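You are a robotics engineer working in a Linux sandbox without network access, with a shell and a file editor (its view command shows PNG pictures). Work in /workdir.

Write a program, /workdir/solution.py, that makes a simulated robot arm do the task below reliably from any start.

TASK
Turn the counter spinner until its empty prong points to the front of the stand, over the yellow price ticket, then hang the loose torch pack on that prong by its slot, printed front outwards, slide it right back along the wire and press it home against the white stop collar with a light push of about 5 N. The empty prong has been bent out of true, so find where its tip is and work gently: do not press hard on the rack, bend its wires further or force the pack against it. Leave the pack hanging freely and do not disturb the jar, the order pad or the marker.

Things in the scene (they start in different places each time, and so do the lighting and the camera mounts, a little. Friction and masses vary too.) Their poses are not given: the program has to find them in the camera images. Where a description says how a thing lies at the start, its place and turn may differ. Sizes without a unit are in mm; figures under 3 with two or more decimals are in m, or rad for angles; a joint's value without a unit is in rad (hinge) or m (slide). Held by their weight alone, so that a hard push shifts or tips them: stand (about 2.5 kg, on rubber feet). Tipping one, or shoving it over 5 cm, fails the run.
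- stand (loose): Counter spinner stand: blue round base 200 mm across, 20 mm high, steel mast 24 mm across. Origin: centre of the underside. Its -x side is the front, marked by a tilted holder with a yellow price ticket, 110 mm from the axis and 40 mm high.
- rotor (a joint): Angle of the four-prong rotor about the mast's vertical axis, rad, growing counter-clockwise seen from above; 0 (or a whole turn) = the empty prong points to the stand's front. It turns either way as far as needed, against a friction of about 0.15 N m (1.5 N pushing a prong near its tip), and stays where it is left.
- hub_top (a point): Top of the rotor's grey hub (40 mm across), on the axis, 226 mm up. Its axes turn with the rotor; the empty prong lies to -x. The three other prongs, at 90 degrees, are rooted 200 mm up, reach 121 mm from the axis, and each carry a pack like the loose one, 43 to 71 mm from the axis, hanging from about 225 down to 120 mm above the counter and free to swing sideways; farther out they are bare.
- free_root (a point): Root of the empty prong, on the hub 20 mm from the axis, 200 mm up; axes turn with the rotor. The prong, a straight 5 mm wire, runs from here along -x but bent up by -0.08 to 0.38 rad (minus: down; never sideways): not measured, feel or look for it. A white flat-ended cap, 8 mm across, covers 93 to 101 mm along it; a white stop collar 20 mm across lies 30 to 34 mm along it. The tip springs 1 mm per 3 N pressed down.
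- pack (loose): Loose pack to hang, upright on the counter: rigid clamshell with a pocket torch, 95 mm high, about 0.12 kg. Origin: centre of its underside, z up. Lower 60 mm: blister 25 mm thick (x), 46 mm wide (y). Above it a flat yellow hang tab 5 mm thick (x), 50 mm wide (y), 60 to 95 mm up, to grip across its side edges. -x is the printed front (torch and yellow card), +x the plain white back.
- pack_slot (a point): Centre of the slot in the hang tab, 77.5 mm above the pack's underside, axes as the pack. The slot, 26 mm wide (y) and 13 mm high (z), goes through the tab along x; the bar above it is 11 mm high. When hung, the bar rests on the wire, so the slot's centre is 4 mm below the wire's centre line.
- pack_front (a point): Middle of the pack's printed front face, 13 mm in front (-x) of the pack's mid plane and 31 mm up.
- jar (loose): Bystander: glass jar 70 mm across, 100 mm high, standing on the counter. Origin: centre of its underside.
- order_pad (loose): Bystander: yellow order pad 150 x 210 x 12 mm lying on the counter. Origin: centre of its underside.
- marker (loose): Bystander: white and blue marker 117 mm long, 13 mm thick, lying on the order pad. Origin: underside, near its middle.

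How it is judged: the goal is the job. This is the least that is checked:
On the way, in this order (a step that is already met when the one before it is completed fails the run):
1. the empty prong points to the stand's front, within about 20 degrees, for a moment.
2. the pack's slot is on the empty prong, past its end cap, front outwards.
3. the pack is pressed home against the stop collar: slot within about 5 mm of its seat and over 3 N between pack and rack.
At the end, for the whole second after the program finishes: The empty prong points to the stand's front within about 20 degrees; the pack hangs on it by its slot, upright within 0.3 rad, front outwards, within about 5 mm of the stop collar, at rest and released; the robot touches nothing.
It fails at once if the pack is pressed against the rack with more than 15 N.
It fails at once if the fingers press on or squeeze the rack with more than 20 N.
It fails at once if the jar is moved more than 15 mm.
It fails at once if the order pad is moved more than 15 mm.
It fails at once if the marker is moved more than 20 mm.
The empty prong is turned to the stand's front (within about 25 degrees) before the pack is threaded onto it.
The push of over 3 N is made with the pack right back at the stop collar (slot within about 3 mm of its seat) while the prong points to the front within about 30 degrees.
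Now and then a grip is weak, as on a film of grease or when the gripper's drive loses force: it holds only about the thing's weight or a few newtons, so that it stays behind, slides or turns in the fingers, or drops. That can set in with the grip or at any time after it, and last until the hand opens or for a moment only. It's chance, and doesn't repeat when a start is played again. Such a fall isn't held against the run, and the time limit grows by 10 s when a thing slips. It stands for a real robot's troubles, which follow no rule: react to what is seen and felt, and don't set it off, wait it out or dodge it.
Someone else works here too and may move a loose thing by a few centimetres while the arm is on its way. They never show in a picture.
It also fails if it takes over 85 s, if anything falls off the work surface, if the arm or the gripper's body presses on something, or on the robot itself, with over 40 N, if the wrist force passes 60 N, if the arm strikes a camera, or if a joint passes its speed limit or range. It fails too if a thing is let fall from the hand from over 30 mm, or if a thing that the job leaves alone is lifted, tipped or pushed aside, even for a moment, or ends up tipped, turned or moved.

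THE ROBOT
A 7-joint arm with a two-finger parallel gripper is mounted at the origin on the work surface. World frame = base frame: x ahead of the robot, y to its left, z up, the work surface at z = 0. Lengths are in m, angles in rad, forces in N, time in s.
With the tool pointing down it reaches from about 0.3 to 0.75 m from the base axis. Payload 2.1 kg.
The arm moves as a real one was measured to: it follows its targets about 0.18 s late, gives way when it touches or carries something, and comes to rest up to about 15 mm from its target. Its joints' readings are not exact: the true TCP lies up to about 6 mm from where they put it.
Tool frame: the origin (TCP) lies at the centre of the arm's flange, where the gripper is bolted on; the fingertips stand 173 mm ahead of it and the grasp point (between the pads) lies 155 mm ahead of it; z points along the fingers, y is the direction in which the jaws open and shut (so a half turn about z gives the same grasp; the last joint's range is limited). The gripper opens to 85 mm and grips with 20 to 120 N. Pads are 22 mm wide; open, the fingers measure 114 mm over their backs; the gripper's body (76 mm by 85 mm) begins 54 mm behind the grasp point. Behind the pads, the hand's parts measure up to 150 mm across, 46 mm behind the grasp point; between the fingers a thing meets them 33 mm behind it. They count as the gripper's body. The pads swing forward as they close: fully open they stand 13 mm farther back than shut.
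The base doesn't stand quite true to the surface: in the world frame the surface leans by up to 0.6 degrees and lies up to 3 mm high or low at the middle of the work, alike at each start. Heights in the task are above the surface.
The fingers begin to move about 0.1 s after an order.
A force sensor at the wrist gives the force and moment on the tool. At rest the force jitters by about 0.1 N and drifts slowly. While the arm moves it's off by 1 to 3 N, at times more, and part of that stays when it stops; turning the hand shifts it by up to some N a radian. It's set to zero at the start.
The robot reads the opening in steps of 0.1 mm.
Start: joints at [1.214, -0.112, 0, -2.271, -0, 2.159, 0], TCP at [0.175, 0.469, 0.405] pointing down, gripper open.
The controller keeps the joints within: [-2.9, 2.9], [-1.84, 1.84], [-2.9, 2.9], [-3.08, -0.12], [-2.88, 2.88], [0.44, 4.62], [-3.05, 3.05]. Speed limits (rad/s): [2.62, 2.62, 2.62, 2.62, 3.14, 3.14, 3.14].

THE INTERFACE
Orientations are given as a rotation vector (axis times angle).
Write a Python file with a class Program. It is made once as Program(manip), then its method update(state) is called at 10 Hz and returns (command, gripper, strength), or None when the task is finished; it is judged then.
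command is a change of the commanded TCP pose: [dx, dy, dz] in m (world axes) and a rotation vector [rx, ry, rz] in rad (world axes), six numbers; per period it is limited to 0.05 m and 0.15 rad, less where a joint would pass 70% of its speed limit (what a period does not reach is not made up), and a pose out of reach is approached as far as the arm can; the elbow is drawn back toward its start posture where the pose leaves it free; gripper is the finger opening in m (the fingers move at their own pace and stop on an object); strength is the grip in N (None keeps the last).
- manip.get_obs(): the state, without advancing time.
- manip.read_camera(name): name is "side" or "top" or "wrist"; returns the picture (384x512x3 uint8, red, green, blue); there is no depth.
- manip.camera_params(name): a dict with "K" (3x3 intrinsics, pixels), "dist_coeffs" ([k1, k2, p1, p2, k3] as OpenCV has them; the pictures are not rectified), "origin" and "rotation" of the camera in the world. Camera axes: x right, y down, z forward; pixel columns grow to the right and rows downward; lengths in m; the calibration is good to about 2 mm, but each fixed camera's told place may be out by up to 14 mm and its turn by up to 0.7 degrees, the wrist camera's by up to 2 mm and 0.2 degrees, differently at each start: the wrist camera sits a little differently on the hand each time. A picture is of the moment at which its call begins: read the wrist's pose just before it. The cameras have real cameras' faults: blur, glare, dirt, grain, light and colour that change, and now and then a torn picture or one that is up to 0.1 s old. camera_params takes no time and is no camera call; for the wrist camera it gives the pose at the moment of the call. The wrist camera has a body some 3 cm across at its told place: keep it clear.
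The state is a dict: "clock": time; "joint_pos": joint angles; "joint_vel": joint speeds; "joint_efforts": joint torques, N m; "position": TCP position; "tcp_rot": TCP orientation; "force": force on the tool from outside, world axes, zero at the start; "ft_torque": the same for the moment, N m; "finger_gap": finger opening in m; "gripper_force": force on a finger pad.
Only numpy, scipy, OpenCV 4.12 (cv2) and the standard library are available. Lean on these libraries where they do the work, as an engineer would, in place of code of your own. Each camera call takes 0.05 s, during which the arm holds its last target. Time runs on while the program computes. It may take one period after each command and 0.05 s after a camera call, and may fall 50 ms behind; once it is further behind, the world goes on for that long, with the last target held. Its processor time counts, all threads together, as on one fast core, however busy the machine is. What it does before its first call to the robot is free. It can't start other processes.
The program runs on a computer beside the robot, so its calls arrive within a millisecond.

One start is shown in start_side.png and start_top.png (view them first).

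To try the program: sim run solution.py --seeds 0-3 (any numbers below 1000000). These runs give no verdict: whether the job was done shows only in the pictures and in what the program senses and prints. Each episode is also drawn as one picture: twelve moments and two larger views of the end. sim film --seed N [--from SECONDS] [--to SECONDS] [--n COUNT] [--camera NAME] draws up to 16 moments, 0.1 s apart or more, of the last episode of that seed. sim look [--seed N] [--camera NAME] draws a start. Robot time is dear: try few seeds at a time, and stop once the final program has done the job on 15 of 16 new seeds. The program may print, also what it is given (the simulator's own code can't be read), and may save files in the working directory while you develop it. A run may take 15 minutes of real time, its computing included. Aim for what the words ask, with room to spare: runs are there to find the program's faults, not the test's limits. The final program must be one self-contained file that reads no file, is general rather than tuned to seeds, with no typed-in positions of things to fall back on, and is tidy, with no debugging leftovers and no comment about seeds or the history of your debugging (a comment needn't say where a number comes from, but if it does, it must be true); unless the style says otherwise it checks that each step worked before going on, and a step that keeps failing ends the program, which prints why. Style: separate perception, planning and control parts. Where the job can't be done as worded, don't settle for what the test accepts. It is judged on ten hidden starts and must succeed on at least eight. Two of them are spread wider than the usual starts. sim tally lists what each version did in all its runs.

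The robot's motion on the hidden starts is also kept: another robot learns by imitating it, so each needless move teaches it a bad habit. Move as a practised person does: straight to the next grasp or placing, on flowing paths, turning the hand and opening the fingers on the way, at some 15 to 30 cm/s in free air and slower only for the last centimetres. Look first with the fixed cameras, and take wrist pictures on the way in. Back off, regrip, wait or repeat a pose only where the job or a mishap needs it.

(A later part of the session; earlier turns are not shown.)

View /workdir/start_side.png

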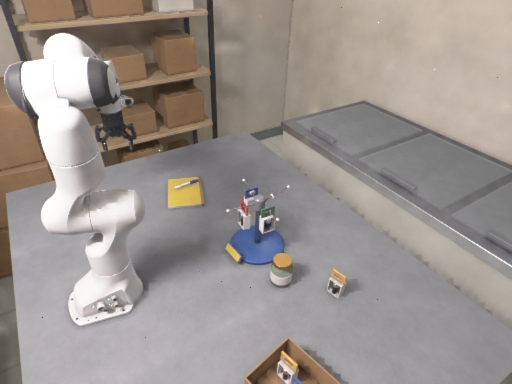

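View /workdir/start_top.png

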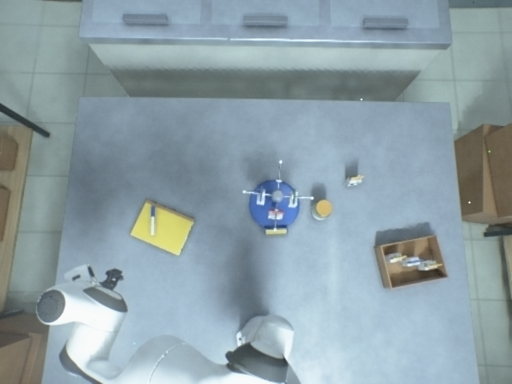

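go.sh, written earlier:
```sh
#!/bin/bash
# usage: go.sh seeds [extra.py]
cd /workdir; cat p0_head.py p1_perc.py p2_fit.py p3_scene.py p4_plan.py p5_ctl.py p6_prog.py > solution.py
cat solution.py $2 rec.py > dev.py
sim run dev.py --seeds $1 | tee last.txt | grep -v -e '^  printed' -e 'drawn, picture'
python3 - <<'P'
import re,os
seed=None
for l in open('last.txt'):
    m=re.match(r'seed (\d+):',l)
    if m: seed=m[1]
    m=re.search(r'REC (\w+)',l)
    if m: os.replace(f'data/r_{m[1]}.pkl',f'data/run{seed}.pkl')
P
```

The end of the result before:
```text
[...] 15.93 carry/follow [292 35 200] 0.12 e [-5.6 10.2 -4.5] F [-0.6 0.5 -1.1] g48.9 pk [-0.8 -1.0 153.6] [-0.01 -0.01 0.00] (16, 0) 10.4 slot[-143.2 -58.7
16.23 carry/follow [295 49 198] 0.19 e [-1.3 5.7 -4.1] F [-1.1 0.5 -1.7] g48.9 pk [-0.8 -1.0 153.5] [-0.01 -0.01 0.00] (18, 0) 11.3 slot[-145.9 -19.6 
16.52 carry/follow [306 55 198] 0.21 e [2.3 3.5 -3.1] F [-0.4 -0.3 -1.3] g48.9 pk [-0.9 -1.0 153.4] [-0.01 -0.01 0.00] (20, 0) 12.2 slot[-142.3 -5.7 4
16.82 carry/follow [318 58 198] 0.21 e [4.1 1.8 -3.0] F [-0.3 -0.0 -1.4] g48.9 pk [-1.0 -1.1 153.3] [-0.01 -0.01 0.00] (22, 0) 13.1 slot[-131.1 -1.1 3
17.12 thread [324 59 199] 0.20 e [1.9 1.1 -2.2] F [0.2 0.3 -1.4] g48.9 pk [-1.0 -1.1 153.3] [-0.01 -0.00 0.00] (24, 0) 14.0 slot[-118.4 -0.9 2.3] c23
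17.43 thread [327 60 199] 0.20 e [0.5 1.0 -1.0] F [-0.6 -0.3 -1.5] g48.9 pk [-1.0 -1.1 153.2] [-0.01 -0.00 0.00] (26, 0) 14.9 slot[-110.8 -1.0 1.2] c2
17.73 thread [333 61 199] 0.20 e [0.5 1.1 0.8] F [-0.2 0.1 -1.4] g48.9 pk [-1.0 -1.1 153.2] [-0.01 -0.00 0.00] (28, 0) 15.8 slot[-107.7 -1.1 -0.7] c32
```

```bash
cd /workdir && sed -i 's/for tilt in (0.78, 0.6, 0.95, 0.0, -0.4, -0.7):/for tilt in (0.78, 0.6, 0.95, 0.0, 0.35, -0.4, -0.7):/; s/(joints > low + 0.12) \& (joints < high - 0.12)/(joints > low + 0.08) \& (joints < high - 0.08)/' p4_plan.py; awk 'length>100{print FILENAME":"FNR": "$0}' p[0-6]_*.py; cat p[0-6]_*.py > solution.py; python3 - <<'E'
import re,ast,collections
s=open('solution.py').read();t=ast.parse(s)
c=collections.Counter(re.findall(r'[A-Za-z_]\w*',s))
names=set()
for n in ast.walk(t):
    if isinstance(n,(ast.FunctionDef,ast.ClassDef)): names.add(n.name)
    if isinstance(n,ast.Name) and isinstance(n.ctx,ast.Store): names.add(n.id)
    if isinstance(n,ast.Attribute) and isinstance(n.ctx,ast.Store): names.add(n.attr)
print([n for n in names if c[n]<2])
loads={n.attr for n in ast.walk(t) if isinstance(n,ast.Attribute) and isinstance(n.ctx,ast.Load)}
print({n.attr for n in ast.walk(t) if isinstance(n,ast.Attribute) and isinstance(n.ctx,ast.Store)}-loads)
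for f in ast.walk(t):
    if isinstance(f,ast.FunctionDef):
        st={n.id for n in ast.walk(f) if isinstance(n,ast.Name) and isinstance(n.ctx,ast.Store)}|{a.arg for a in f.args.args}
        ld={n.id for n in ast.walk(f) if isinstance(n,ast.Name) and isinstance(n.ctx,ast.Load)}
        if st-ld-{'_','self'}: print(f.name,st-ld)
E
wc -l solution.py; sed -n '/^class Program/,$p' p6_prog.py
```

```text
p4_plan.py:57:     groups += [(prong(-SEAT * EX) - lattice(0.0, 0.0, (0.01, 0.06)), 0.032) for prong in rack.loaded]
p6_prog.py:501:             return [(np.r_[grasp[:2], height, grasp[3:]], FAST), (backed_off(grasp, 0.045), BRISK), (grasp, SLOW)]
p6_prog.py:545:         if off_rack and scene.search_counter(0.55) and (scene.rest is UPRIGHT or arm.pose[2] > 0.17):
p6_prog.py:551:             high = downward(keep_off(rise[:3], scene.rack, 0.2 * (rise[2] < 0.2)), rise[3], OVER_RACK)
p6_prog.py:552:             yield from self.move((rise, BRISK), (high, FAST), (view, FAST), watchers=[scene.watch_rack])
['CUES', 'update', '__call__', '__matmul__']
set()
1966 solution.py
class Program:
    """Each step is a generator that yields once per control period."""

    def __init__(self, manip):
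        self.manip, self.scene, self.arm = manip, Scene(manip), None
        self.threaded, self.grasp, self.follower = False, None, None
        self.job = self.run()

    def update(self, state):
        if self.arm is None:
            self.arm = Arm(state)
        try:
            next(self.job)
        except StopIteration:
            print("Done: the pack hangs at the collar.")
            return None
        except Failure as failure:
            print(f"Stopped: {failure}.")
            return None
        return self.arm.command(), self.arm.opening, GRIP

    def run(self):
        scene, mishap = self.scene, None
        for _ in range(4):
            missing = scene.survey()
            if not missing:
                break
        else:
            raise Failure(f"the fixed cameras do not show the {missing}")
        for _ in range(10):
            try:
                if mishap:
                    yield from self.recover(mishap)
                if not scene.in_hand:
                    yield from self.fetch_pack()
                if not self.threaded:
                    yield from self.thread()
                yield from self.press_home()
                yield from self.release()
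                return
            except Mishap as error:
                mishap = error
                yield from self.give_way(mishap)
        raise Failure(f"too many mishaps, the last: {mishap}")

    def fetch_pack(self):
        """End with the rotor turned and the pack in the hand, before the prong or on it."""
        if self.rotor_error() > 1.5 * FRONT_TOLERANCE:
            yield from self.turn_rotor()
        if self.threaded:
            yield from self.regrip_on_wire()
            return
        for _ in range(4):
            if self.scene.rest is UPRIGHT:
                yield from self.pick()
                yield from self.carry()
                return
            yield from self.stand_pack_up()
        raise Failure("the fallen pack will not stand up")

    # ---- moving and watching

    def observe(self, *watchers):
        """Begin a period: take a wrist picture for the watchers, if any, and read the arm."""
        if watchers:
            self.scene.snapshot()
            for watcher in watchers:
                watcher()
        self.arm.sense(self.manip.get_obs())

    def follow(self, plan, *watchers, end_speed=0.0, check=None, wait=None):
        """Follow the route that plan() gives, planning it anew each period.

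        wait is (point of the route, condition for going past it, what to say if it never holds).
        """
        arm, route = self.arm, plan()
        follower = self.follower = Follower(arm, route, end_speed)
        waited, period, yaw = 0.0, 0, arm.pose[3]
        while not follower.done:
            # A picture lengthens the period, which slows a long turn of the hand.
            period += 1
            long_turn = abs(route[-1][0][3] - arm.pose[3]) > 0.8 and abs(arm.pose[3] - yaw) > 0.1
            yaw = arm.pose[3]
            self.observe(*(() if long_turn and period % 3 else watchers))
            if arm.lasting_force > BUMP:
                raise Mishap("the hand met something")
            if check:
                check()
            hold_at = wait[0] if wait and follower.leg < wait[0] + 0.7 and not wait[1]() else None
            waited += arm.period * bool(hold_at and follower.waiting)
            if waited > 2.0:
                raise Mishap(wait[2])
            route = plan()
            follower.advance(route, hold_at)
            yield

    def move(self, *route, watchers=(), end_speed=0.0):
        yield from self.follow(lambda: route, *watchers, end_speed=end_speed)

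    def pause(self, seconds, *watchers, until=lambda: False):
        end = self.arm.clock + seconds
        while self.arm.clock < end and not until():
            self.observe(*watchers)
            yield

    def arrive(self, *watchers):
        arm = self.arm
        yield from self.pause(0.8, *watchers,
                              until=lambda: np.linalg.norm(arm.point - arm.pose[:3]) < 0.0035)

    def close_hand(self, widths):
        """Grip, and check that the jaws hold something firmly and at one of these widths."""
        arm = self.arm
        arm.opening, arm.touching = 0.0, True
        yield from self.pause(0.9, until=lambda: arm.squeeze > 0.6 * GRIP)
        arm.touching = False
        if min(abs(arm.gap - width) for width in widths) > 0.004:
            raise Mishap("the jaws missed the pack")
        if arm.squeeze < 0.4 * GRIP:
            raise Mishap("the grip is weak")

    def open_hand(self, width):
        arm = self.arm
        arm.opening, arm.load = width, 0.0
        yield from self.pause(0.8, until=lambda: arm.gap > width - 0.004)
        arm.touching = False

    def hold(self):
        yield from self.close_hand([TAB_WIDTH])
        self.scene.expect_in_hand(self.arm.tool)
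        self.grasp, self.arm.load = None, PACK_WEIGHT

    def check_grip(self, most_shift=0.005):
        """A pack that has only crept a little is carried on, as its place is measured anew."""
        track = self.scene.pack_track
        if self.arm.gap < TAB_WIDTH - 0.006 or track.misses > 4:
            raise Mishap("the pack has left the fingers")
        if not track.fixes:
            return
        if self.grasp is None:
            self.grasp = track.state
        change = track.state - self.grasp
        self.grasp = self.grasp + np.r_[limit(change[:3], 0.0003), limit(change[3:], 0.003)]
        off_centre = np.linalg.norm(track.state[:3] - GRASP_DEPTH * EZ)
        if (np.linalg.norm(change[:3]) > most_shift or np.linalg.norm(change[3:]) > 0.15
                or off_centre > 0.011):
            raise Mishap("the pack slips in the fingers")

    def over_pack(self):
        """Whether the pack is in sight and the open jaws are on course to go round it."""
        track, arm = self.scene.pack_track, self.arm
        return (track.sure and track.misses < 3 and not arm.astray
                and abs(arm.error[:3] @ arm.tool.R[:, 1]) < 0.007)

    def rotor_error(self):
        return abs(wrap(self.scene.front - self.scene.rack.yaw))

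    def slot_on_prong(self):
        """The held pack's slot: length along the wire, offset to the side, height above it."""
        return self.scene.rack.prong.inv()(self.arm.tool(self.scene.pack.p)) * [-1, 1, 1]

    # ---- the steps

    def turn_rotor(self):
        self.arm.opening = 0.0
        for _ in range(4):
            try:
                yield from self.push_prong()
            except Mishap as mishap:
                yield from self.give_way(mishap)
                yield from self.find_rack_again()
            if self.rotor_error() < FRONT_TOLERANCE:
                return
        raise Failure("the empty prong will not come to the front")

    def push_prong(self):
        scene, arm = self.scene, self.arm
        amount = wrap(scene.front - scene.rack.yaw)
        sense, start = np.sign(amount), arm.pose

        def routes():
            return turning_route(scene.rack, amount + wrap(scene.front - scene.rack.yaw - amount),
                                 scene.front, sense)

        def plan():
            route = routes()[0]
            rise = start + 0.35 * (route[0][0] - start)
            rise[2] = max(rise[2], OVER_RACK)
            return [(rise, FAST)] + route

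        def watch():
            if self.follower.leg < 3.6:
                scene.watch_rack()

        def check():
            arm.touching = self.follower.leg > 3.6
            if scene.rack_moved and 2.3 < self.follower.leg < 3.6:
                raise Mishap("the stand has moved")
            if arm.force[2] > 6.0:
                raise Mishap("the fingers have come down on the rack")

        def rack_found():
            return scene.rack_track.sure and not scene.rack_moved

        yield from self.follow(plan, watch, check=check,
                               wait=(2, rack_found, "the wrist camera does not find the rack"))
        yield from self.pause(0.1)
        arm.touching = False
        scene.expect_rotor(scene.front, 0.08)
        yield from self.move(*routes()[1], watchers=[scene.watch_turning_rack], end_speed=0.1)
        yield from self.pause(1.0, scene.watch_rack, until=rack_found)
        if not rack_found():
            raise Mishap("the wrist camera does not find the turned rotor")

    def pick(self):
        scene, arm = self.scene, self.arm
        start, yaw = arm.pose, picking_yaw(scene.pack, scene.rack, scene.jar, arm.pose[3])
        arm.opening = OPEN

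        def plan():
            route = picking_route(start, scene.pack, scene.rack, yaw)
            if clearance([route[-1][0]], OPEN, scene.rack, scene.jar) < 0.008:
                arm.opening = AJAR - 0.002
            return route

        yield from self.follow(plan, scene.watch_rack, scene.watch_loose_pack,
                               wait=(3, self.over_pack, "the hand does not get over the pack"))
        yield from self.arrive(scene.watch_loose_pack)
        if np.linalg.norm(scene.pack.p - arm.point) > 0.008:
            raise Mishap("the pack is not between the fingers")
        yield from self.hold()

    def carry(self):
        scene, arm = self.scene, self.arm
        start, began, in_front = arm.pose, arm.clock, scene.pack.R[0, 0] > 0
        yaw = hanging_yaw(scene.rack, in_front, start[3])[0]

        def plan():
            nonlocal in_front, yaw
            if in_front != (scene.pack.R[0, 0] > 0):
                in_front = not in_front
                yaw = hanging_yaw(scene.rack, in_front, arm.pose[3])[0]
            return carrying_route(start, scene.rack, scene.pack, yaw)

        watchers = scene.watch_held_pack, scene.watch_rack
        yield from self.follow(plan, *watchers, end_speed=0.02, check=self.check_grip)

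        def prong_in_sight():
            return scene.rack_track.sure and scene.rack_seen > max(began, arm.clock - 1.5)

        if not prong_in_sight():
            yield from self.look_over_prong(prong_in_sight)
        if self.rotor_error() > 1.5 * FRONT_TOLERANCE:
            raise Mishap("the empty prong has left the front")
        if scene.facing == 0 or not scene.pack_track.fixes:
            raise Mishap("the wrist camera does not show the pack in the hand")

    def beside_wire(self, length, height=0.0, aside=0.0, lean=None):
        """The hand pose that puts the held pack's slot at this place along the wire's line."""
        target = on_wire(self.scene.rack, length, -height, lean, aside)
        return carrying_pose(target, self.scene.pack, self.arm.pose[3])

    def line_up(self, way):
        """Bring the held pack by some way to where the threading starts."""
        yield from self.follow(lambda: way() + [(self.beside_wire(STANDOFF + 0.03), BRISK),
                                                (self.beside_wire(STANDOFF), 0.045)],
                               self.scene.watch_held_pack, self.scene.watch_rack,
                               end_speed=0.02, check=self.check_grip)

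    def look_over_prong(self, found):
        """Raise the pack beside and above the prong for a full view, then line up again."""
        at, watchers = self.beside_wire, (self.scene.watch_held_pack, self.scene.watch_rack)
        yield from self.follow(lambda: [(at(STANDOFF + 0.04), SLOW),
                                        (at(STANDOFF + 0.04, 0.11), BRISK),
                                        (at(0.07, 0.125, -0.07, 0.0), BRISK)],
                               *watchers, check=self.check_grip)
        yield from self.pause(1.0, *watchers, until=found)
        if not found():
            raise Mishap("the wrist camera does not find the empty prong")
        yield from self.line_up(lambda: [(at(STANDOFF + 0.04, 0.11), BRISK)])

    def check_threading(self):
        """Note whether the slot is on the wire, and object if it has gone past beside it."""
        along, aside, above = self.slot_on_prong()
        in_line = abs(aside) < 0.011 and abs(above) < 0.009
        self.threaded = in_line and along < PRONG_LENGTH - 0.004
        if not in_line and along < PRONG_LENGTH + 0.008:
            raise OffTheWire("the prong is not in line with the slot")
        return along, aside, above

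    def thread(self):
        """Pass the slot over the cap. If the cap meets the tab, try a little higher and lower."""
        scene, arm = self.scene, self.arm
        length, deadline = STANDOFF, arm.clock + 12
        for lift in (0.0, 0.002, -0.002, 0.004, -0.004):
            zero, waited, blocked = arm.force, 0.0, False
            while not blocked or length < STANDOFF - 0.003:
                self.observe(scene.watch_held_pack, scene.watch_rack)
                along, aside, above = self.check_threading()
                self.check_grip()
                if arm.lasting_force > BUMP or arm.clock > deadline:
                    self.threaded = False
                    raise OffTheWire("the pack is held up on the rack")
                if not blocked and (zero - arm.force) @ scene.rack.prong.R[:, 0] > 2.5:
                    print(f"At {arm.clock:.1f} s: the cap meets the tab.")
                    arm.halt()
                    blocked, length = True, along
                entering = PRONG_LENGTH + 0.003 < length < PRONG_LENGTH + 0.009
                aimed = abs(above - lift) < 0.001 and abs(aside) < 0.003 and scene.rack_track.sure
                if blocked:
                    length += 0.03 * arm.period
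                elif entering and waited < 1.0 and not aimed:
                    waited += arm.period
                else:
                    length -= 0.022 * arm.period
                arm.steer(self.beside_wire(length, lift), 0.05)
                yield
                if along < THREADED + 0.006 and not blocked:
                    return
            yield from self.pause(0.3, scene.watch_held_pack, scene.watch_rack)
        raise Mishap("the slot will not pass the cap")

    def press_home(self):
        """Slide back with the pack riding lightly on the wire, and push it on to the collar."""
        scene, arm = self.scene, self.arm
        rack, held = scene.rack, scene.pack
        now = tool_frame(arm.pose) @ held
        first, _, first_drop = -rack.prong.inv()(now.p)
        first_lean = (rack.frame.inv() @ now).R[0, 2]
        length, zero, give, pressed, deadline = first, arm.force, np.zeros(2), 0, arm.clock + 8

        def steer(length):
            target = on_wire(rack, length, drop, lean, give[0])
            arm.steer(carrying_pose(target, held, arm.pose[3]), 0.06)

        while pressed < 3:
            self.observe(scene.watch_held_pack, *([] if arm.touching else [scene.watch_rack]))
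            along = self.check_threading()[0]
            self.check_grip(0.003)
            if not arm.touching:
                rack, held = scene.rack, scene.pack
            force = (arm.force - zero) @ rack.prong.R
            push, at_collar = -force[0], along < SEAT + 0.006
            if along < SEAT - 0.007 or arm.clock > deadline:
                raise Mishap("the collar is not felt")
            if arm.lasting_force > BUMP + 2:
                raise Mishap("the pack is held up on the rack")
            if not at_collar and push < 2:
                zero = zero - 0.3 * push * rack.prong.R[:, 0]
            arm.touching = arm.touching or (at_collar and push > 1.5)
            pressed += push > PRESS - 0.5

            to_go = max(0, length - SEAT - 0.004) * (push < 2.5)
            length -= arm.period * min(0.003 * (PRESS + 0.4 - push) + 2.5 * to_go, 0.05)
            share = np.clip((first - length) / np.array([0.015, 0.035]), 0, 1)
            excess = force[1:] - np.clip(force[1:], [-1.5, 0.6 * share[0] - 0.3], [1.5, 1.5])
            give = limit(give + 0.003 * arm.period * excess, 0.003)
            drop = first_drop + share[0] * (HANG_DROP + 0.0005 - first_drop) - give[1]
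            lean = first_lean + share[1] * (pressing_lean(rack) - first_lean)
            steer(length)
            yield
        if along > SEAT + 0.003:
            raise Mishap("the pack sticks short of the collar")
        print(f"Pressed home with {push:.1f} N, {1000 * (along - SEAT):+.1f} mm from the seat.")

        # Ease off with the wire in the middle of the slot, or the pack swings when let go.
        give[0], drop = 0.0, -self.slot_on_prong()[2]
        for period in range(10):
            self.observe()
            aside = self.slot_on_prong()[1]
            if period > 2 and abs(aside) < 0.001:
                break
            give[0] -= 0.15 * aside * (period > 2)
            steer(along + 0.001)
            yield

    def release(self):
        scene = self.scene
        yield from self.let_go_on_wire()
        pack = scene.pack
        along, _, above = scene.rack.prong.inv()(pack.p) * [-1, 1, 1]
        if along > SEAT + 0.004 or abs(above + HANG_DROP) > 0.005 or pack.R[2, 2] < np.cos(0.25):
            raise Mishap("the pack does not hang properly at the collar")
        if self.rotor_error() > 1.5 * FRONT_TOLERANCE:
            raise Mishap("the empty prong has left the front")

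    def let_go_on_wire(self):
        """Open, rise clear and watch the pack until it hangs still."""
        scene, arm = self.scene, self.arm
        if scene.in_hand and arm.gap > TAB_WIDTH - 0.006:
            for play in np.linspace(0.0005, 0.003, 5):
                self.observe()
                arm.opening = TAB_WIDTH + play
                yield
        yield from self.open_hand(AJAR)
        if scene.in_hand:
            slot = arm.tool(scene.pack.p)
            scene.expect_pack(Frame(on_wire(scene.rack, 0, lean=0.0).R, slot), None, 100.0)
        away = arm.pose.copy()
        away[2] = max(away[2], scene.pack.p[2] + 0.065)
        plumb_lines = []

        def watch():
            scene.watch_rack()
            scene.watch_hung_pack()
            if not scene.pack_track.misses:
                plumb_lines.append(scene.pack.R[:, 2])

        def still():
            allowed = 0.02 + 0.0003 * len(plumb_lines)
            return len(plumb_lines) >= 4 and np.ptp(plumb_lines[-4:], axis=0).max() < allowed

        yield from self.move((away, BRISK), watchers=[watch])
        yield from self.pause(12.0, watch, until=lambda: still() or scene.pack_track.misses > 8)
        if scene.pack_track.fixes < 2:
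            self.threaded = False
            raise Mishap("the pack is not on the wire")
        if -scene.rack.prong.inv()(scene.pack.p)[0] < COLLAR_BACK - 0.002:
            raise Failure("the pack hangs behind the collar, which its slot cannot pass")

    # ---- mishaps

    def give_way(self, mishap):
        """Report a mishap, stop, and yield to whatever the hand presses on."""
        arm = self.arm
        print(f"At {arm.clock:.1f} s: {mishap}.")
        arm.halt()
        arm.touching = False
        for _ in range(8):
            if np.linalg.norm(arm.force) > 4.0:
                arm.steer(arm.pose + np.r_[arm.force, 0, 0, 0], 0.04)
            yield
            self.observe()
            if np.linalg.norm(arm.force) < 4.0:
                break

    def recover(self, mishap):
        """Get back to a state from which the job can go on."""
        scene, arm = self.scene, self.arm
        if isinstance(mishap, OffTheWire):
            back = max(0.005, STANDOFF + 0.025 - self.slot_on_prong()[0])
            out = arm.pose - np.r_[back * scene.rack.prong.R[:, 0], 0, 0, 0]
            yield from self.line_up(lambda: [(out, SLOW)])
            return
        if self.threaded:
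            yield from self.let_go_on_wire()
            return
        place = arm.tool(scene.pack.p) if scene.in_hand else scene.pack.p
        if scene.in_hand and arm.gap > TAB_WIDTH - 0.006:
            place = yield from self.put_down()
        yield from self.open_hand(OPEN)
        if scene.in_hand:
            scene.expect_pack(place_pack(UPRIGHT, place * [1, 1, 0]), UPRIGHT, 0.0)
        yield from self.find_pack_again(place)

    def find_rack_again(self):
        """Rise out of the rack and look, from here or else from over its hub."""
        scene, arm = self.scene, self.arm
        scene.expect_rotor(scene.rack.yaw, 0.4)
        for view in (downward(arm.pose, arm.pose[3], OVER_RACK + 0.005),
                     viewing_pose(scene.rack.centre, arm.pose[3]) + [0, 0, 0.04, 0, 0, 0]):
            yield from self.move((view, BRISK), watchers=[scene.watch_rack])
            yield from self.pause(0.8, scene.watch_rack, until=lambda: scene.rack_track.sure)
            if scene.rack_track.sure:
                return
        if scene.survey() == "stand":
            raise Failure("the rack cannot be found")

    def regrip_on_wire(self):
        scene, arm = self.scene, self.arm
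        yaw = min((hanging_yaw(scene.rack, side, arm.pose[3]) for side in (True, False)),
                  key=lambda option: option[1])[0]
        height, arm.opening = arm.pose[2], AJAR

        def plan():
            grasp = regrasp_pose(scene.pack, yaw)
            return [(np.r_[grasp[:2], height, grasp[3:]], FAST), (backed_off(grasp, 0.045), BRISK), (grasp, SLOW)]

        yield from self.follow(plan, scene.watch_rack, scene.watch_hung_pack)
        yield from self.arrive(scene.watch_hung_pack)
        yield from self.hold()
        yield from self.pause(0.6, scene.watch_held_pack, until=lambda: scene.pack_track.fixes > 2)

    def put_down(self):
        """Stand the held pack on the counter. Returns where it is left."""
        scene, arm = self.scene, self.arm
        self.observe(scene.watch_held_pack)
        pack, start = arm.tool @ scene.pack, arm.pose
        if pack.p[2] > SLOT_HEIGHT + 0.045:
            spots = free_spots(pack.p, scene.rack, scene.jar, scene.top_view)
            if not spots:
                raise Failure("there is no free place to put the pack down")
            spot = spots[0]
        else:
            spot = pack.p * [1, 1, 0]
        floor = scene.rack.centre[2] - PRONG_HEIGHT
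        yaw = start[3] - wrist_excess(spot, start[3])
        clear = downward(keep_off(start[:3], scene.rack, 0.17), yaw) if start[2] > 0.15 else start

        def plan():
            down = downward(spot, yaw, floor + scene.pack.p[2] - GRASP_DEPTH + SLOT_HEIGHT + 0.001)
            return [(clear, BRISK), (downward(spot, yaw, max(start[2], down[2])), FAST),
                    (downward(spot, yaw, min(start[2], down[2] + 0.02)), BRISK), (down, 0.05)]

        def check():
            if arm.gap < TAB_WIDTH - 0.006:
                raise Mishap("the pack has left the fingers")

        yield from self.follow(plan, scene.watch_held_pack, check=check)
        yield from self.arrive()
        return spot

    def find_pack_again(self, place):
        """Search with the wrist camera: from here, from above the place where the pack was
        lost, and then wherever the fixed cameras suggest."""
        scene, arm = self.scene, self.arm
        if arm.pose[2] < SLOT_HEIGHT + 0.04:
            yield from self.move((backed_off(arm.pose, 0.06), BRISK), end_speed=0.05)
        self.observe(scene.watch_rack)
        off_rack = np.linalg.norm((arm.point - scene.rack.centre)[:2]) > 0.19
        if off_rack and scene.search_counter(0.55) and (scene.rest is UPRIGHT or arm.pose[2] > 0.17):
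            return
        for attempt in range(4):
            yaw = arm.pose[3] if attempt == 0 else bearing(place) + 1.2 * (-1) ** attempt
            view = viewing_pose(place, yaw)
            rise = backed_off(arm.pose, 0.05)
            high = downward(keep_off(rise[:3], scene.rack, 0.2 * (rise[2] < 0.2)), rise[3], OVER_RACK)
            yield from self.move((rise, BRISK), (high, FAST), (view, FAST), watchers=[scene.watch_rack])
            for _ in range(3):
                self.observe(scene.watch_rack)
                if scene.search_counter(0.45):
                    return
                yield
            hint = scene.search_fixed()
            place = place if hint is None else hint
        raise Failure("the pack cannot be found")

    def stand_pack_up(self):
        scene, arm = self.scene, self.arm
        yield from self.pause(0.6, scene.watch_loose_pack, until=lambda: scene.pack_track.fixes > 2)
        spots = free_spots(scene.pack.p, scene.rack, scene.jar, scene.top_view)
        plan = righting_plan(scene.pack, scene.rack, scene.jar, spots, arm.pose[3])
        if plan is None:
            raise Failure("the fallen pack lies where the hand cannot take it safely")
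        tilt, yaw, down, rest = plan
        start, arm.opening = arm.pose, OPEN

        def route():
            grasp = lying_grasp(scene.pack, tilt, yaw)
            above = backed_off(grasp, 0.07)
            above[:3] = keep_off(above[:3], scene.rack, 0.22) + 0.10 * EZ
            high = above.copy()
            high[2], high[4:] = max(high[2], start[2] - 0.03), high[4:] / 2
            return [(high, FAST), (above, FAST), (backed_off(grasp, 0.06), BRISK), (grasp, 0.06)]

        yield from self.follow(route, scene.watch_loose_pack,
                               wait=(3, self.over_pack, "the hand does not get over the pack"))
        yield from self.arrive()
        yield from self.close_hand([0.046, 0.025])
        width, held, grasp = arm.gap, arm.tool.inv() @ scene.pack, arm.pose
        down[2] += scene.rack.centre[2] - PRONG_HEIGHT + 0.002
        lifted = grasp + [0, 0, 0.04, 0, 0, 0]
        lifted[:3] = keep_off(lifted[:3], scene.rack, 0.2)
        height = 0.15 if np.linalg.norm((down - grasp)[:2]) > 0.06 else 0.09

        def at(share):
            return np.r_[down[:2] if share == 1 else lifted[:2] + share * (down - lifted)[:2],
                         height, grasp[3:] + share * (down - grasp)[3:]]

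        def check():
            if arm.gap < width - 0.006:
                raise Mishap("the pack has left the fingers")

        yield from self.follow(lambda: [(lifted, BRISK), (at(0.15), BRISK), (at(1), FAST),
                                        (down + [0, 0, 0.008, 0, 0, 0], SLOW)], check=check)
        yield from self.pause(0.3)
        zero, arm.touching = arm.force, True
        while arm.force[2] - zero[2] < 2.0 and arm.pose[2] > down[2] - 0.010:
            self.observe()
            arm.steer(arm.pose - [0, 0, 0.01, 0, 0, 0], 0.015)
            yield
        arm.halt()
        place = arm.tool(held.p)
        yield from self.open_hand(OPEN)
        long = (arm.tool @ held).R[:, 2 * (rest is not UPRIGHT)]
        scene.expect_pack(place_pack(rest, np.array([*place[:2], bearing(long)])), rest, 0.0)
        away = backed_off(arm.pose, 0.07)
        yield from self.move((away, BRISK), (downward(place, away[3], 0.2), FAST))
        yield from self.find_pack_again(place)
```

```bash
cd /workdir && cat > e4.py <<'E'
from ed import *
sub('p1_perc.py',"CUES = YELLOW","YELLOW")
sub('p4_plan.py',"""    groups += [(prong(-SEAT * EX) - lattice(0.0, 0.0, (0.01, 0.06)), 0.032) for prong in rack.loaded]
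""","""    groups += [(prong(-SEAT * EX) - lattice(0.0, 0.0, (0.01, 0.06)), 0.032)
               for prong in rack.loaded]
""")
S='p3_scene.py'
sub(S,'''    def drift(self, sigma):''','''    @property
    def leap(self):
        """How far from the estimate the latest picture shows the thing, if it disagrees."""
        return 0.0 if self.rival is None else np.linalg.norm((self.rival.state - self.state)[:2])

    def drift(self, sigma):''')
sub(S,"        self.in_hand, self.facing = False, 0.0\n","        self.in_hand = False\n        self.facing = 0.0           # the evidence so far that the model's -x face is the front\n")
sub(S,'''        self.in_hand, self.attitude, self.facing = True, held.R, min(abs(self.facing), 3.0)
''','''        self.in_hand, self.attitude = True, held.R
        self.facing = CERTAIN if self.rest is None else min(abs(self.facing), 3.0)
''')
sub(S,"HALF_TURN = Frame(turn(np.pi * EZ), np.zeros(3))\n","HALF_TURN = Frame(turn(np.pi * EZ), np.zeros(3))\nCERTAIN = 1000.0                # more evidence than any number of pictures will outweigh\n")
P='p6_prog.py'
sub(P,"THREADED = CAP_START - 0.010    # the slot is past the cap once it is this near the root\n",
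"THREADED = CAP_START - 0.004    # the slot is past the cap once it is this near the root\nTIME_LIMIT = 83.0               # s\n")
sub(P,"THREADED + 0.006","THREADED")
sub(P,"slot), None, 100.0)","slot), None, CERTAIN)")
sub(P,'''        yield from self.follow(plan, scene.watch_rack, scene.watch_loose_pack,
                               wait''','''        def check():
            if scene.pack_track.leap > 0.012 and self.follower.leg > 2.8:
                raise Mishap("the pack has moved")

        yield from self.follow(plan, scene.watch_rack, scene.watch_loose_pack, check=check,
                               wait''')
sub(P,'''        if scene.facing == 0 or not scene.pack_track.fixes:
            raise Mishap("the wrist camera does not show the pack in the hand")
''','''        if abs(scene.facing) < 1 or not scene.pack_track.fixes:
            raise Mishap("the wrist camera does not show which way the pack faces")
        scene.facing = np.copysign(CERTAIN, scene.facing)
''')
sub(P,"in_line = abs(aside) < 0.011 and abs(above) < 0.009","in_line = abs(aside) < 0.011 and -0.013 < above < 0.009")
sub(P,'''    def thread(self):''','''    def keep_up(self, length):
        """The length along the wire to aim for: as planned, unless the stand has moved."""
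        slot = tool_frame(self.arm.pose)(self.scene.pack.p)
        wanted = -self.scene.rack.prong.inv()(slot)[0]
        return wanted if abs(wanted - length) > 0.008 else length

    def thread(self):''')
sub(P,"                entering = PRONG","                length = self.keep_up(length)\n                entering = PRONG")
sub(P,'''            self.check_grip(0.003)
''','''            self.check_grip(0.003)
            if not self.threaded:
                raise OffTheWire("the pack has come off the wire")
''')
sub(P,'''                rack, held = scene.rack, scene.pack
            force''','''                rack, held, length = scene.rack, scene.pack, self.keep_up(length)
            force''')
sub(P,'''        yield from self.let_go_on_wire()
        pack = scene.pack''','''        still = yield from self.let_go_on_wire(min(12.0, TIME_LIMIT - 2 - self.arm.clock))
        pack = scene.pack''')
sub(P,'''            raise Mishap("the empty prong has left the front")

    def let_go_on_wire(self):
        """Open, rise clear and watch the pack until it hangs still."""''','''            raise Mishap("the empty prong has left the front")
        if not still:
            raise Failure("the pack hangs at the collar but is not seen to come to rest")

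    def let_go_on_wire(self, patience):
        """Open gently, rise clear and watch the pack. Returns whether it came to rest in time."""''')
sub(P,"self.pause(12.0, watch,","self.pause(patience, watch,")
sub(P,'''which its slot cannot pass")
''','''which its slot cannot pass")
        return still()
''')
sub(P,"            yield from self.let_go_on_wire()\n","            yield from self.let_go_on_wire(2.0)\n")
sub(P,"""            return [(np.r_[grasp[:2], height, grasp[3:]], FAST), (backed_off(grasp, 0.045), BRISK), (grasp, SLOW)]
""","""            over = np.r_[grasp[:2], height, grasp[3:]]
            return [(over, FAST), (backed_off(grasp, 0.045), BRISK), (grasp, SLOW)]
""")
between(P,'    def put_down','    def find_pack_again','''    def touch_down(self, height):
        """Lower what the hand holds until the counter, expected at this hand height, is felt."""
        arm = self.arm
        yield from self.pause(0.2)
        zero, arm.touching = arm.force, True
        while arm.force[2] - zero[2] < 2.0 and arm.pose[2] > height - 0.010:
            self.observe()
            arm.steer(arm.pose - [0, 0, 0.01, 0, 0, 0], 0.02)
            yield
        arm.halt()

    def check_gap(self, width):
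        if self.arm.gap < width - 0.006:
            raise Mishap("the pack has left the fingers")

    def put_down(self):
        """Stand the held pack on the counter. Returns where it is left."""
        scene, arm = self.scene, self.arm
        slot, start = arm.tool(scene.pack.p), arm.pose
        spot = slot * [1, 1, 0]
        if slot[2] > SLOT_HEIGHT + 0.045:
            spots = free_spots(slot, scene.rack, scene.jar, scene.top_view)
            if not spots:
                raise Failure("there is no free place to put the pack down")
            spot = spots[0]
        yaw = start[3] - wrist_excess(spot, start[3])
        clear = downward(keep_off(start[:3], scene.rack, 0.17), yaw) if start[2] > 0.15 else start

        def height():
            return scene.floor + SLOT_HEIGHT + scene.pack.p[2] - GRASP_DEPTH

        def plan():
            return [(clear, BRISK)] + [
                (downward(spot, yaw, min(start[2], height() + above)), speed)
                for above, speed in ((np.inf, FAST), (0.03, BRISK), (0.006, 0.06))]

        yield from self.follow(plan, scene.watch_held_pack, check=lambda: self.check_gap(TAB_WIDTH))
        yield from self.touch_down(height())
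        return spot

''')
sub(P,'''        if self.arm.gap < TAB_WIDTH - 0.006 or track.misses > 4:
            raise Mishap("the pack has left the fingers")
''','''        self.check_gap(TAB_WIDTH)
        if track.misses > 4:
            raise Mishap("the pack is no longer seen in the fingers")
''')
sub(P,'''    def check_gap(self, width):
        if self.arm.gap < width - 0.006:
            raise Mishap("the pack has left the fingers")

''','')
sub(P,'''    def check_grip(self''','''    def check_gap(self, width):
        if self.arm.gap < width - 0.006:
            raise Mishap("the pack has left the fingers")

    def check_grip(self''')
sub(S,'''    @property
    def front(self):''','''    @property
    def floor(self):
        return self.rack.centre[2] - PRONG_HEIGHT

    @property
    def front(self):''')
between(P,'        off_rack = np','            for _ in range(3):\n                self.observe(scene.watch_rack)','''        off_rack = np.linalg.norm((arm.point - scene.rack.centre)[:2]) > 0.19
        if off_rack and scene.search_counter(0.55):
            if scene.rest is UPRIGHT or arm.pose[2] > 0.17:
                return
        for attempt in range(4):
            yaw = arm.pose[3] if attempt == 0 else bearing(place) + 1.2 * (-1) ** attempt
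            rise = backed_off(arm.pose, 0.05)
            clear = keep_off(rise[:3], scene.rack, 0.2) if rise[2] < 0.2 else rise
            yield from self.move((rise, BRISK), (downward(clear, rise[3], OVER_RACK), FAST),
                                 (viewing_pose(place, yaw), FAST), watchers=[scene.watch_rack])
''')
sub(P,"    def stand_pack_up(self):\n",'    def stand_pack_up(self):\n        """Take a fallen pack and set it upright, or at least where that can be done next."""\n')
sub(P,"        tilt, yaw, down, rest = plan\n","        tilt, yaw, down = plan\n")
between(P,"        down[2] += scene.rack","        lifted = grasp","        down[2] += scene.floor\n")
between(P,"        def check():\n            if arm.gap < width",None,'''        yield from self.follow(lambda: [(lifted, BRISK), (at(0.15), BRISK), (at(1), FAST),
                                        (down + [0, 0, 0.008, 0, 0, 0], SLOW)],
                               check=lambda: self.check_gap(width))
        yield from self.touch_down(down[2])
        place = arm.tool(held.p)
        yield from self.open_hand(OPEN)
        away = backed_off(arm.pose, 0.07)
        yield from self.move((away, BRISK), (downward(place, away[3], 0.2), FAST))
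        yield from self.find_pack_again(place)
''')
sub('p4_plan.py','''(tilt, grasp yaw, hand pose for setting it down, how it will
    then rest), or None.''','''(tilt, grasp yaw, hand pose for setting it down), or None.''')
sub('p4_plan.py',"return tilt, yaw, pose, rest","return tilt, yaw, pose")
E
python3 e4.py; awk 'length>100{print FILENAME":"FNR": "$0}' p[0-6]_*.py
cat > iE.py <<'E'

_cg=Program.check_grip; _sp=Program.beside_wire; _carry=Program.carry; _th=Program.thread
def _check(self,*a):
    d=self.__dict__; d['n']=d.get('n',0)+1
    if d['n']==20: raise Mishap("INJECTED slip")
    if d.get('nth')==2 and self.slot_on_prong()[0]<0.104: raise OffTheWire("INJECTED")
    _cg(self,*a)
def _c(self):
    yield from _carry(self)
    print('look over',self.arm.clock)
    yield from self.look_over_prong(lambda:self.scene.rack_track.sure and self.scene.rack_seen>self.arm.clock-.3)
def _t(self):
    d=self.__dict__; d['nth']=d.get('nth',1)+1; print('thread',self.arm.clock)
    yield from _th(self)
def _slot(self,_o=Program.slot_on_prong):
    return _o(self)-[0,0,0.004*(self.__dict__.get('nth')==3 and not self.threaded)]
def _b(self,length,height=0.0,aside=0.0,lean=None):
    return _sp(self,length,height+0.004*(self.__dict__.get('nth')==3),aside,lean)
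Program.check_grip=_check; Program.carry=_c; Program.thread=_t; Program.beside_wire=_b; Program.slot_on_prong=_slot
E
./go.sh 104 iE.py
```

```text
seed 104: ran (30.34 s, 0.29 s of it while the program computed)
  peaks (forces smoothed over 0.04 s; joint_speed as a share of its limit): {'wrist_N': 5.82, 'joint_speed': 0.37}
    At 12.6 s: INJECTED slip.
    look over 22.0167
    thread 26.5167
    At 27.6 s: INJECTED.
    At 27.7 s: INJECTED.
    At 27.9 s: INJECTED.
    At 28.0 s: INJECTED.
    At 28.2 s: INJECTED.
    At 28.3 s: INJECTED.
    At 28.5 s: INJECTED.
    At 28.6 s: INJECTED.
    At 28.8 s: INJECTED.
    Stopped: too many mishaps, the last: INJECTED.
    REC ef670a t=28.9
1 run
```

```bash
cd /workdir && sed -i "s/    if d\['n'\]==20: .*//; s/if d.get('nth')==2 and self.slot_on_prong()\[0\]<0.104: raise/if d.get('nth')==2 and not d.get('f') and self.slot_on_prong()[0]<0.104: d['f']=1; raise/; s/ Program.carry=_c;//" iE.py; ./go.sh 105 iE.py; export OMP_NUM_THREADS=1; python3 show.py 105 13 30 2 | sed 's/tip.*slot/slot/' | cut -c1-150; python3 show.py 104 12 18 2 | sed 's/tip.*pk/pk/' | cut -c1-150
```

```text
seed 105: ran (31.16 s, 0.26 s of it while the program computed)
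  peaks (forces smoothed over 0.04 s; joint_speed as a share of its limit): {'wrist_N': 16.1, 'joint_speed': 0.3}; upsets: ['stand was moved 29 mm at 18.3 s']
    thread 14.0917
    At 14.8 s: INJECTED.
    thread 16.1917
    At 18.6 s: the prong is not in line with the slot.
    At 19.3 s: the hand met something.
    At 20.6 s: the hand met something.
    At 22.1 s: the hand met something.
    At 23.4 s: the hand met something.
    At 24.8 s: the hand met something.
    At 26.1 s: the hand met something.
    At 27.6 s: the hand met something.
    At 28.9 s: the hand met something.
    Stopped: too many mishaps, the last: the hand met something.
    REC 74e8f3 t=29.7
1 run
13.04 carry/follow [438 153 203] 0.02 e [-1.7 5.7 -1.6] F [-1.1 -0.5 -1.3] g49.7 slot[-146.7 -55.1 10.1] c23
13.34 carry/follow [444 167 201] -0.00 e [2.9 3.5 0.8] F [0.2 -0.6 -1.9] g49.7 slot[-149.2 -16.6 1.5] c24
13.64 carry/follow [457 169 200] -0.01 e [2.4 1.3 1.4] F [0.2 -0.3 -0.5] g49.7 slot[-141.0 -2.9 -1.1] c20
13.94 carry/follow [470 169 201] -0.01 e [1.6 1.0 1.1] F [0.5 0.3 -1.3] g49.7 slot[-127.3 -1.1 -2.0] c25
14.24 _t/thread [474 170 201] -0.01 e [-1.5 1.2 1.1] F [0.3 -0.1 -1.0] g49.7 slot[-114.2 -1.4 -1.5] c25
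14.54 _t/thread [481 169 201] -0.01 e [-1.1 -1.7 0.6] F [0.1 -0.4 -1.5] g49.7 slot[-109.4 1.8 -0.6] c25
14.84 give_wa [482 168 201] -0.02 e [0.0 0.0 0.0] F [0.8 -0.2 -1.0] g49.7 slot[-103.0 -0.9 -0.3] c32
15.14 recover/line_up/follow [467 169 201] -0.02 e [-1.1 -0.6 -0.0] F [0.5 -0.1 -1.4] g49.7 slot[-103.5 -0.4 -0.1] c24
15.44 recover/line_up/follow [444 170 201] -0.02 e [-8.9 -3.2 1.8] F [0.9 -0.6 -1.4] g49.7 slot[-114.3 2.4 -2.0] c25
15.74 recover/line_up/follow [454 170 202] -0.02 e [-4.3 -3.5 0.7] F [-1.0 -0.2 -1.2] g49.7 slot[-135.8 3.2 -1.1] c23
16.04 recover/line_up/follow [467 170 202] -0.02 e [2.8 2.0 -1.0] F [0.3 -0.6 -1.1] g49.7 slot[-130.9 -2.1 0.8] c23
16.34 _t/thread [474 170 206] -0.02 e [0.5 1.7 -0.0] F [0.3 -0.2 -1.6] g49.7 slot[-117.3 -1.7 -0.1] c23
16.64 _t/thread [477 170 206] -0.02 e [-0.3 -0.8 2.0] F [0.0 -0.2 -1.9] g49.7 slot[-110.3 0.8 2.1] c24
16.94 _t/thread [484 169 206] -0.02 e [0.1 0.3 -0.6] F [0.0 -0.0 -0.9] g49.7 slot[-107.1 -0.2 4.7] c24
17.24 _t/thread [491 169 206] -0.02 e [0.4 -0.2 -0.3] F [0.6 -0.5 -1.4] g49.7 slot[-101.1 0.2 4.4] c31
17.54 _t/thread [498 169 207] -0.03 e [0.6 0.7 0.4] F [0.4 -0.3 -1.1] g49.7 slot[-94.8 -0.7 2.8] c23
17.84 _t/thread [504 169 208] -0.03 e [1.1 0.2 -0.5] F [0.3 -0.2 -1.0] g49.7 slot[-87.8 -0.5 3.8] c23
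18.14 press_h [519 169 199] -0.02 e [1.4 -0.1 -1.5] F [-0.8 0.2 -0.8] g49.7 slot[-80.1 -0.2 3.4] c24
18.44 press_h [519 168 202] -0.02 e [4.9 1.3 -5.0] F [-4.4 -2.6 3.4] g48.9 slot[-71.9 -1.9 0.9] c35
18.69 give_wa [506 165 210] -0.03 e [0.1 0.0 0.1] F [-4.9 -1.6 3.9] g48.9 slot[-75.0 -31.5 -1.1] c2
18.99 recover/line_up/follow [491 165 210] -0.03 e [-8.7 -2.6 4.0] F [4.6 0.4 -4.7] g48.9 slot[-75.5 -31.8 0.2] c23
19.29 give_wa [515 168 203] -0.04 e [0.0 0.0 0.0] F [10.4 -0.2 -5.0] g48.9 slot[-79.4 -31.4 0.0] c20
19.49 give_wa [513 167 201] -0.04 e [9.7 -0.0 -0.8] F [-7.6 -0.2 1.3] g48.9 slot[-85.9 -31.5 -0.6] c1
19.69 give_wa [507 167 205] -0.04 e [12.1 -0.8 -3.9] F [-6.4 -0.6 3.8] g48.9 slot[-85.9 -31.4 -1.1] c1
19.89 give_wa [499 167 207] -0.04 e [5.1 -1.2 -0.8] F [-6.3 0.1 1.4] g48.9 slot[-85.8 -31.5 -0.5] c2
20.19 recover/put_dow/follow [481 161 207] -0.04 e [-5.0 -1.4 1.7] F [-1.1 1.3 -0.4] g48.9 slot[-86.1 -31.6 -0.4] c16
20.49 recover/put_dow/follow [428 156 207] -0.04 e [-28.0 -7.2 1.6] F [12.3 3.9 -2.6] g48.9 slot[-89.8 -33.6 -0.3] c16
20.74 give_wa [491 162 200] -0.04 e [15.4 2.0 -0.1] F [2.8 -0.5 -5.3] g48.9 slot[-120.4 -39.6 0.5] c2
20.94 give_wa [484 162 201] -0.04 e [23.2 1.8 -2.7] F [-14.3 -1.7 7.5] g48.9 slot[-121.7 -39.4 -1.1] c2
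21.14 give_wa [477 161 205] -0.04 e [5.8 -0.5 -3.8] F [-10.9 -1.6 6.3] g48.9 slot[-109.6 -37.2 -1.1] c2
21.34 give_wa [470 161 209] -0.04 e [-4.6 -1.6 -0.1] F [-9.1 0.1 4.7] g48.9 slot[-106.2 -36.7 -1.0] c2
21.64 recover/put_dow/follow [452 156 209] -0.04 e [-13.7 -2.1 4.0] F [-2.8 0.2 0.6] g48.9 slot[-106.5 -36.8 -0.3] c16
21.94 recover/put_dow/follow [399 164 209] -0.04 e [-36.2 -5.1 3.7] F [10.8 1.2 -3.5] g48.9 slot[-109.3 -37.7 0.1] c16
22.19 give_wa [474 160 202] -0.05 e [15.4 -1.3 0.0] F [4.7 -1.8 -4.0] g48.9 slot[-138.6 -37.2 0.8] c2
22.39 give_wa [466 160 203] -0.05 e [22.8 -2.3 -1.6] F [-15.5 -0.4 6.1] g48.9 slot[-138.5 -37.2 -0.5] c2
22.59 give_wa [459 161 206] -0.05 e [-1.9 -1.1 -2.2] F [-9.9 0.4 5.5] g48.9 slot[-118.8 -38.3 -1.0] c2
22.79 give_wa [452 161 210] -0.05 e [-13.2 -0.7 1.0] F [-7.9 -0.0 3.7] g48.9 slot[-114.7 -38.2 -0.7] c2
23.09 recover/put_dow/follow [438 160 210] -0.05 e [-22.0 -0.6 4.9] F [1.8 1.9 -1.9] g48.9 slot[-115.4 -38.5 0.1] c16
23.39 give_wa [474 161 204] -0.07 e [0.0 0.0 0.0] F [11.9 -0.0 -4.1] g48.9 slot[-120.7 -38.9 0.6] c17
23.59 give_wa [471 161 200] -0.07 e [14.6 0.4 -0.9] F [-6.6 1.8 -0.6] g48.9 slot[-131.9 -39.4 0.6] c2
23.79 give_wa [464 160 204] -0.07 e [9.5 -0.7 -4.2] F [-11.2 -0.9 6.2] g48.9 slot[-125.3 -38.5 -0.9] c2
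23.99 give_wa [457 161 208] -0.07 e [-0.9 -0.4 -1.4] F [-10.0 1.3 5.2] g48.9 slot[-122.0 -38.8 -0.8] c2
24.24 recover/put_dow/follow [451 161 209] -0.07 e [-9.4 0.2 2.6] F [-4.4 1.5 1.1] g48.9 slot[-122.3 -38.8 -0.1] c28
24.54 recover/put_dow/follow [415 164 209] -0.07 e [-20.0 -0.4 3.7] F [4.3 2.7 -2.1] g48.9 slot[-122.9 -38.8 0.2] c18
24.84 give_wa [456 161 203] -0.08 e [0.0 0.0 -0.0] F [11.6 -2.3 -5.1] g48.9 slot[-137.6 -37.9 0.7] c15
25.04 give_wa [455 161 200] -0.08 e [22.3 -2.9 -1.4] F [-7.9 2.3 -0.3] g48.9 slot[-156.6 -35.8 1.1] c2
25.24 give_wa [448 161 204] -0.08 e [10.2 -1.4 -4.1] F [-11.5 0.2 5.9] g48.9 slot[-142.2 -37.4 -0.6] c2
25.44 give_wa [441 162 208] -0.08 e [-9.4 0.6 -1.3] F [-8.5 1.0 5.5] g48.9 slot[-129.9 -38.8 -0.8] c2
25.69 recover/put_dow/follow [437 162 210] -0.08 e [-17.6 1.1 3.0] F [-2.4 1.8 0.5] g48.9 slot[-130.2 -39.0 -0.0] c28
25.99 recover/put_dow/follow [398 168 210] -0.08 e [-26.1 2.2 4.3] F [7.6 0.7 -3.7] g48.9 slot[-131.1 -38.7 0.3] c18
26.24 give_wa [461 160 200] -0.10 e [10.0 -1.0 -0.2] F [2.9 -0.8 -5.3] g48.9 slot[-145.3 -37.4 1.1] c2
26.44 give_wa [453 162 202] -0.10 e [16.6 -1.7 -2.4] F [-14.0 0.5 7.6] g48.9 slot[-145.3 -37.6 -0.8] c2
26.64 give_wa [447 162 206] -0.10 e [2.5 0.0 -3.4] F [-10.3 1.1 5.8] g48.9 slot[-136.2 -38.0 -0.7] c2
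26.84 give_wa [439 163 209] -0.10 e [-5.2 0.3 0.4] F [-8.6 1.3 4.2] g48.9 slot[-135.3 -38.2 -0.4] c2
27.14 recover/put_dow/follow [425 165 209] -0.10 e [-13.8 1.5 4.0] F [-2.9 1.7 0.2] g48.9 slot[-135.7 -38.2 0.2] c16
27.44 recover/put_dow/follow [375 172 206] -0.10 e [-35.6 4.3 3.5] F [11.4 -0.7 -5.2] g48.9 slot[-137.9 -37.5 0.8] c17
27.69 give_wa [445 163 201] -0.12 e [13.3 -2.4 0.2] F [3.5 0.0 -3.8] g48.9 slot[-164.9 -33.6 0.9] c2
27.89 give_wa [438 164 203] -0.12 e [19.6 -2.9 -1.9] F [-14.7 0.4 6.8] g48.9 slot[-163.9 -34.1 -0.3] c2
28.09 give_wa [431 165 206] -0.12 e [-1.5 0.9 -2.4] F [-9.4 1.4 5.4] g48.9 slot[-147.6 -36.2 -0.3] c2
28.29 give_wa [424 166 210] -0.12 e [-11.6 1.9 1.0] F [-8.6 0.3 4.1] g48.9 slot[-144.6 -36.4 -0.1] c2
28.59 recover/put_dow/follow [407 168 210] -0.12 e [-20.3 2.6 4.7] F [-2.2 1.0 -0.3] g48.9 slot[-145.0 -36.5 0.5] c17
28.89 give_wa [444 163 204] -0.14 e [0.0 0.0 0.0] F [11.5 -0.9 -4.2] g48.9 slot[-149.9 -35.9 1.1] c19
29.09 give_wa [443 164 200] -0.14 e [15.4 -1.1 -1.1] F [-6.8 2.6 -0.4] g48.9 slot[-161.9 -35.1 1.2] c2
29.29 give_wa [436 164 204] -0.14 e [8.7 -1.0 -3.8] F [-10.5 0.3 6.3] g48.9 slot[-152.8 -35.0 -0.3] c2
29.49 give_wa [429 165 208] -0.14 e [-3.7 0.2 -1.1] F [-9.0 1.7 4.5] g48.9 slot[-147.5 -35.6 -0.1] c2
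29.69  [425 166 210] -0.14 e [-7.2 0.4 0.7] F [-5.6 0.9 1.5] g48.9 slot[-147.7 -35.6 0.3] c1
12.06 _c/carry/follow [490 -80 239] 0.95 e [-3.6 1.8 2.9] F [-2.4 0.2 -1.6] g49.1 pk [0.2 0.7 150.2] [0.00 -0.00 -0.00] (7, 0) 6.2 slot[-101.5 -337.8 
12.26 _c/carry/follow [492 -49 244] 1.19 e [-3.1 2.8 2.6] F [1.1 0.9 -1.6] g49.1 pk [0.2 0.7 150.2] [0.00 -0.00 -0.00] (7, 0) 6.2 slot[-106.9 -311.4 8
12.51 _c/carry/follow [494 -19 245] 1.44 e [-2.5 4.5 1.8] F [-0.4 0.5 0.2] g49.1 pk [-0.0 0.7 150.0] [0.00 0.00 0.00] (8, 0) 6.6 slot[-113.3 -277.4 13
12.76 recover/put_dow/follow [495 -37 243] 1.23 e [-1.0 -16.6 -0.3] F [-0.4 2.6 -0.6] g49.1 pk [-0.2 0.7 149.8] [0.00 0.00 0.00] (9, 0) 7.0 slot[-117.
13.06 recover/put_dow/follow [495 -35 217] 1.23 e [-0.2 2.9 -2.8] F [0.6 -1.4 -0.1] g49.1 pk [-0.4 0.7 149.4] [0.00 0.01 0.00] (11, 0) 7.9 slot[-115.8
13.36 recover/put_dow/follow [495 -35 163] 1.23 e [-0.9 6.7 -10.3] F [-0.7 -1.2 1.0] g49.1 pk [-0.6 0.7 149.1] [-0.00 0.01 0.00] (13, 0) 8.8 slot[-108
13.66 recover/put_dow/follow [495 -35 120] 1.23 e [0.0 4.0 -6.2] F [1.1 0.4 0.7] g49.1 pk [-0.7 0.7 149.0] [-0.00 0.01 0.00] (15, 0) 9.7 slot[-96.0 -2
13.96 recover/put_dow/follow [495 -35 101] 1.23 e [0.9 3.8 1.9] F [0.2 0.2 -2.0] g49.1 pk [-0.7 0.6 149.0] [-0.00 0.01 0.00] (17, 0) 10.6 slot[-85.9 -
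14.26 recover/put_dow/follow [495 -35 87] 1.23 e [-0.1 3.8 1.1] F [-0.1 0.5 -0.4] g49.1 pk [-0.6 0.7 149.1] [-0.00 0.01 0.00] (19, 0) 11.5 slot[-80.7 
14.51 recover/put_dow/touch_d [495 -35 84] 1.23 e [-0.2 3.8 1.6] F [-0.4 -0.5 -1.1] g49.1 pk [-0.6 0.7 149.1] [-0.00 0.01 0.00] (20, 0) 11.9 slot[-77.
14.71 recover/put_dow/touch_d [495 -35 82] 1.23 e [0.4 3.7 3.0] F [-0.2 0.1 -0.6] g49.1 pk [-0.6 0.7 149.1] [-0.00 0.01 0.00] (20, 0) 11.9 slot[-77.3 
14.91 recover/put_dow/touch_d [495 -35 78] 1.23 e [0.1 3.6 1.8] F [-0.1 0.2 -0.7] g49.1 pk [-0.6 0.7 149.1] [-0.00 0.01 0.00] (20, 0) 11.9 slot[-77.1 
15.11 recover/put_dow/touch_d [495 -35 74] 1.23 e [-0.5 3.6 0.9] F [-0.1 -0.3 -0.8] g49.1 pk [-0.6 0.7 149.1] [-0.00 0.01 0.00] (20, 0) 11.9 slot[-75.
15.31 recover/open_ha/pause [496 -38 78] 1.20 e [-0.3 -0.0 0.0] F [-1.1 0.5 4.0] g49.1 pk [-0.6 0.7 149.1] [-0.00 0.01 0.00] (20, 0) 11.9 slot[-74.8 -
15.51 recover/open_ha/pause [496 -38 78] 1.20 e [-0.2 0.5 0.4] F [0.3 0.1 -0.5] g62.2 pk [-0.6 0.7 149.1] [-0.00 0.01 0.00] (20, 0) 11.9 slot[-74.7 -2
15.71 recover/find_pa/move/fo [496 -38 81] 1.20 e [-0.1 2.0 0.4] F [-0.1 0.1 0.4] g70.0 pk [495.0 -35.0 77.5] [0.00 0.00 0.00] (0, 0) 0.0  c2
15.91 recover/find_pa/move/fo [496 -38 104] 1.20 e [0.1 2.0 2.4] F [-0.2 -0.0 0.5] g70.0 pk [495.0 -35.0 77.5] [0.00 0.00 0.00] (0, 0) 0.0  c2
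16.11 recover/find_pa/move/fo [496 -38 130] 1.20 e [1.3 1.9 12.4] F [-0.8 0.2 -1.4] g70.0 pk [495.0 -35.0 77.5] [0.00 0.00 0.00] (0, 0) 0.0  c2
16.31 recover/find_pa/move/fo [496 -38 138] 1.20 e [-1.6 2.3 11.8] F [-0.2 -0.4 -0.4] g70.0 pk [495.0 -35.0 77.5] [0.00 0.00 0.00] (0, 0) 0.0  c2
16.72 pick/follow [496 -38 165] 1.20 e [-0.6 2.3 3.1] F [0.3 0.2 -0.6] g70.0 pk [496.7 -38.0 80.1] [-0.00 -0.00 -0.01] (2, 0) 0.7  c16
17.02 pick/follow [497 -38 158] 1.19 e [-1.3 2.5 8.9] F [1.2 0.5 0.1] g70.0 pk [496.7 -38.2 80.2] [-0.00 -0.00 -0.00] (4, 0) 1.4  c16
17.32 pick/follow [497 -38 120] 1.19 e [-0.9 2.4 -11.5] F [-0.4 1.2 1.2] g70.0 pk [496.7 -38.3 80.2] [-0.00 -0.00 -0.00] (6, 0) 2.1  c18
17.62 pick/follow [497 -38 96] 1.20 e [1.6 2.0 -3.4] F [-0.2 0.8 -1.0] g70.0 pk [496.7 -38.1 80.2] [-0.00 -0.00 -0.00] (8, 0) 2.8  c19
17.92 pick/follow [497 -38 82] 1.19 e [0.7 2.2 -1.7] F [0.1 0.0 0.0] g70.0 pk [496.5 -38.0 80.5] [-0.00 -0.00 -0.00] (10, 0) 3.6  c18
```

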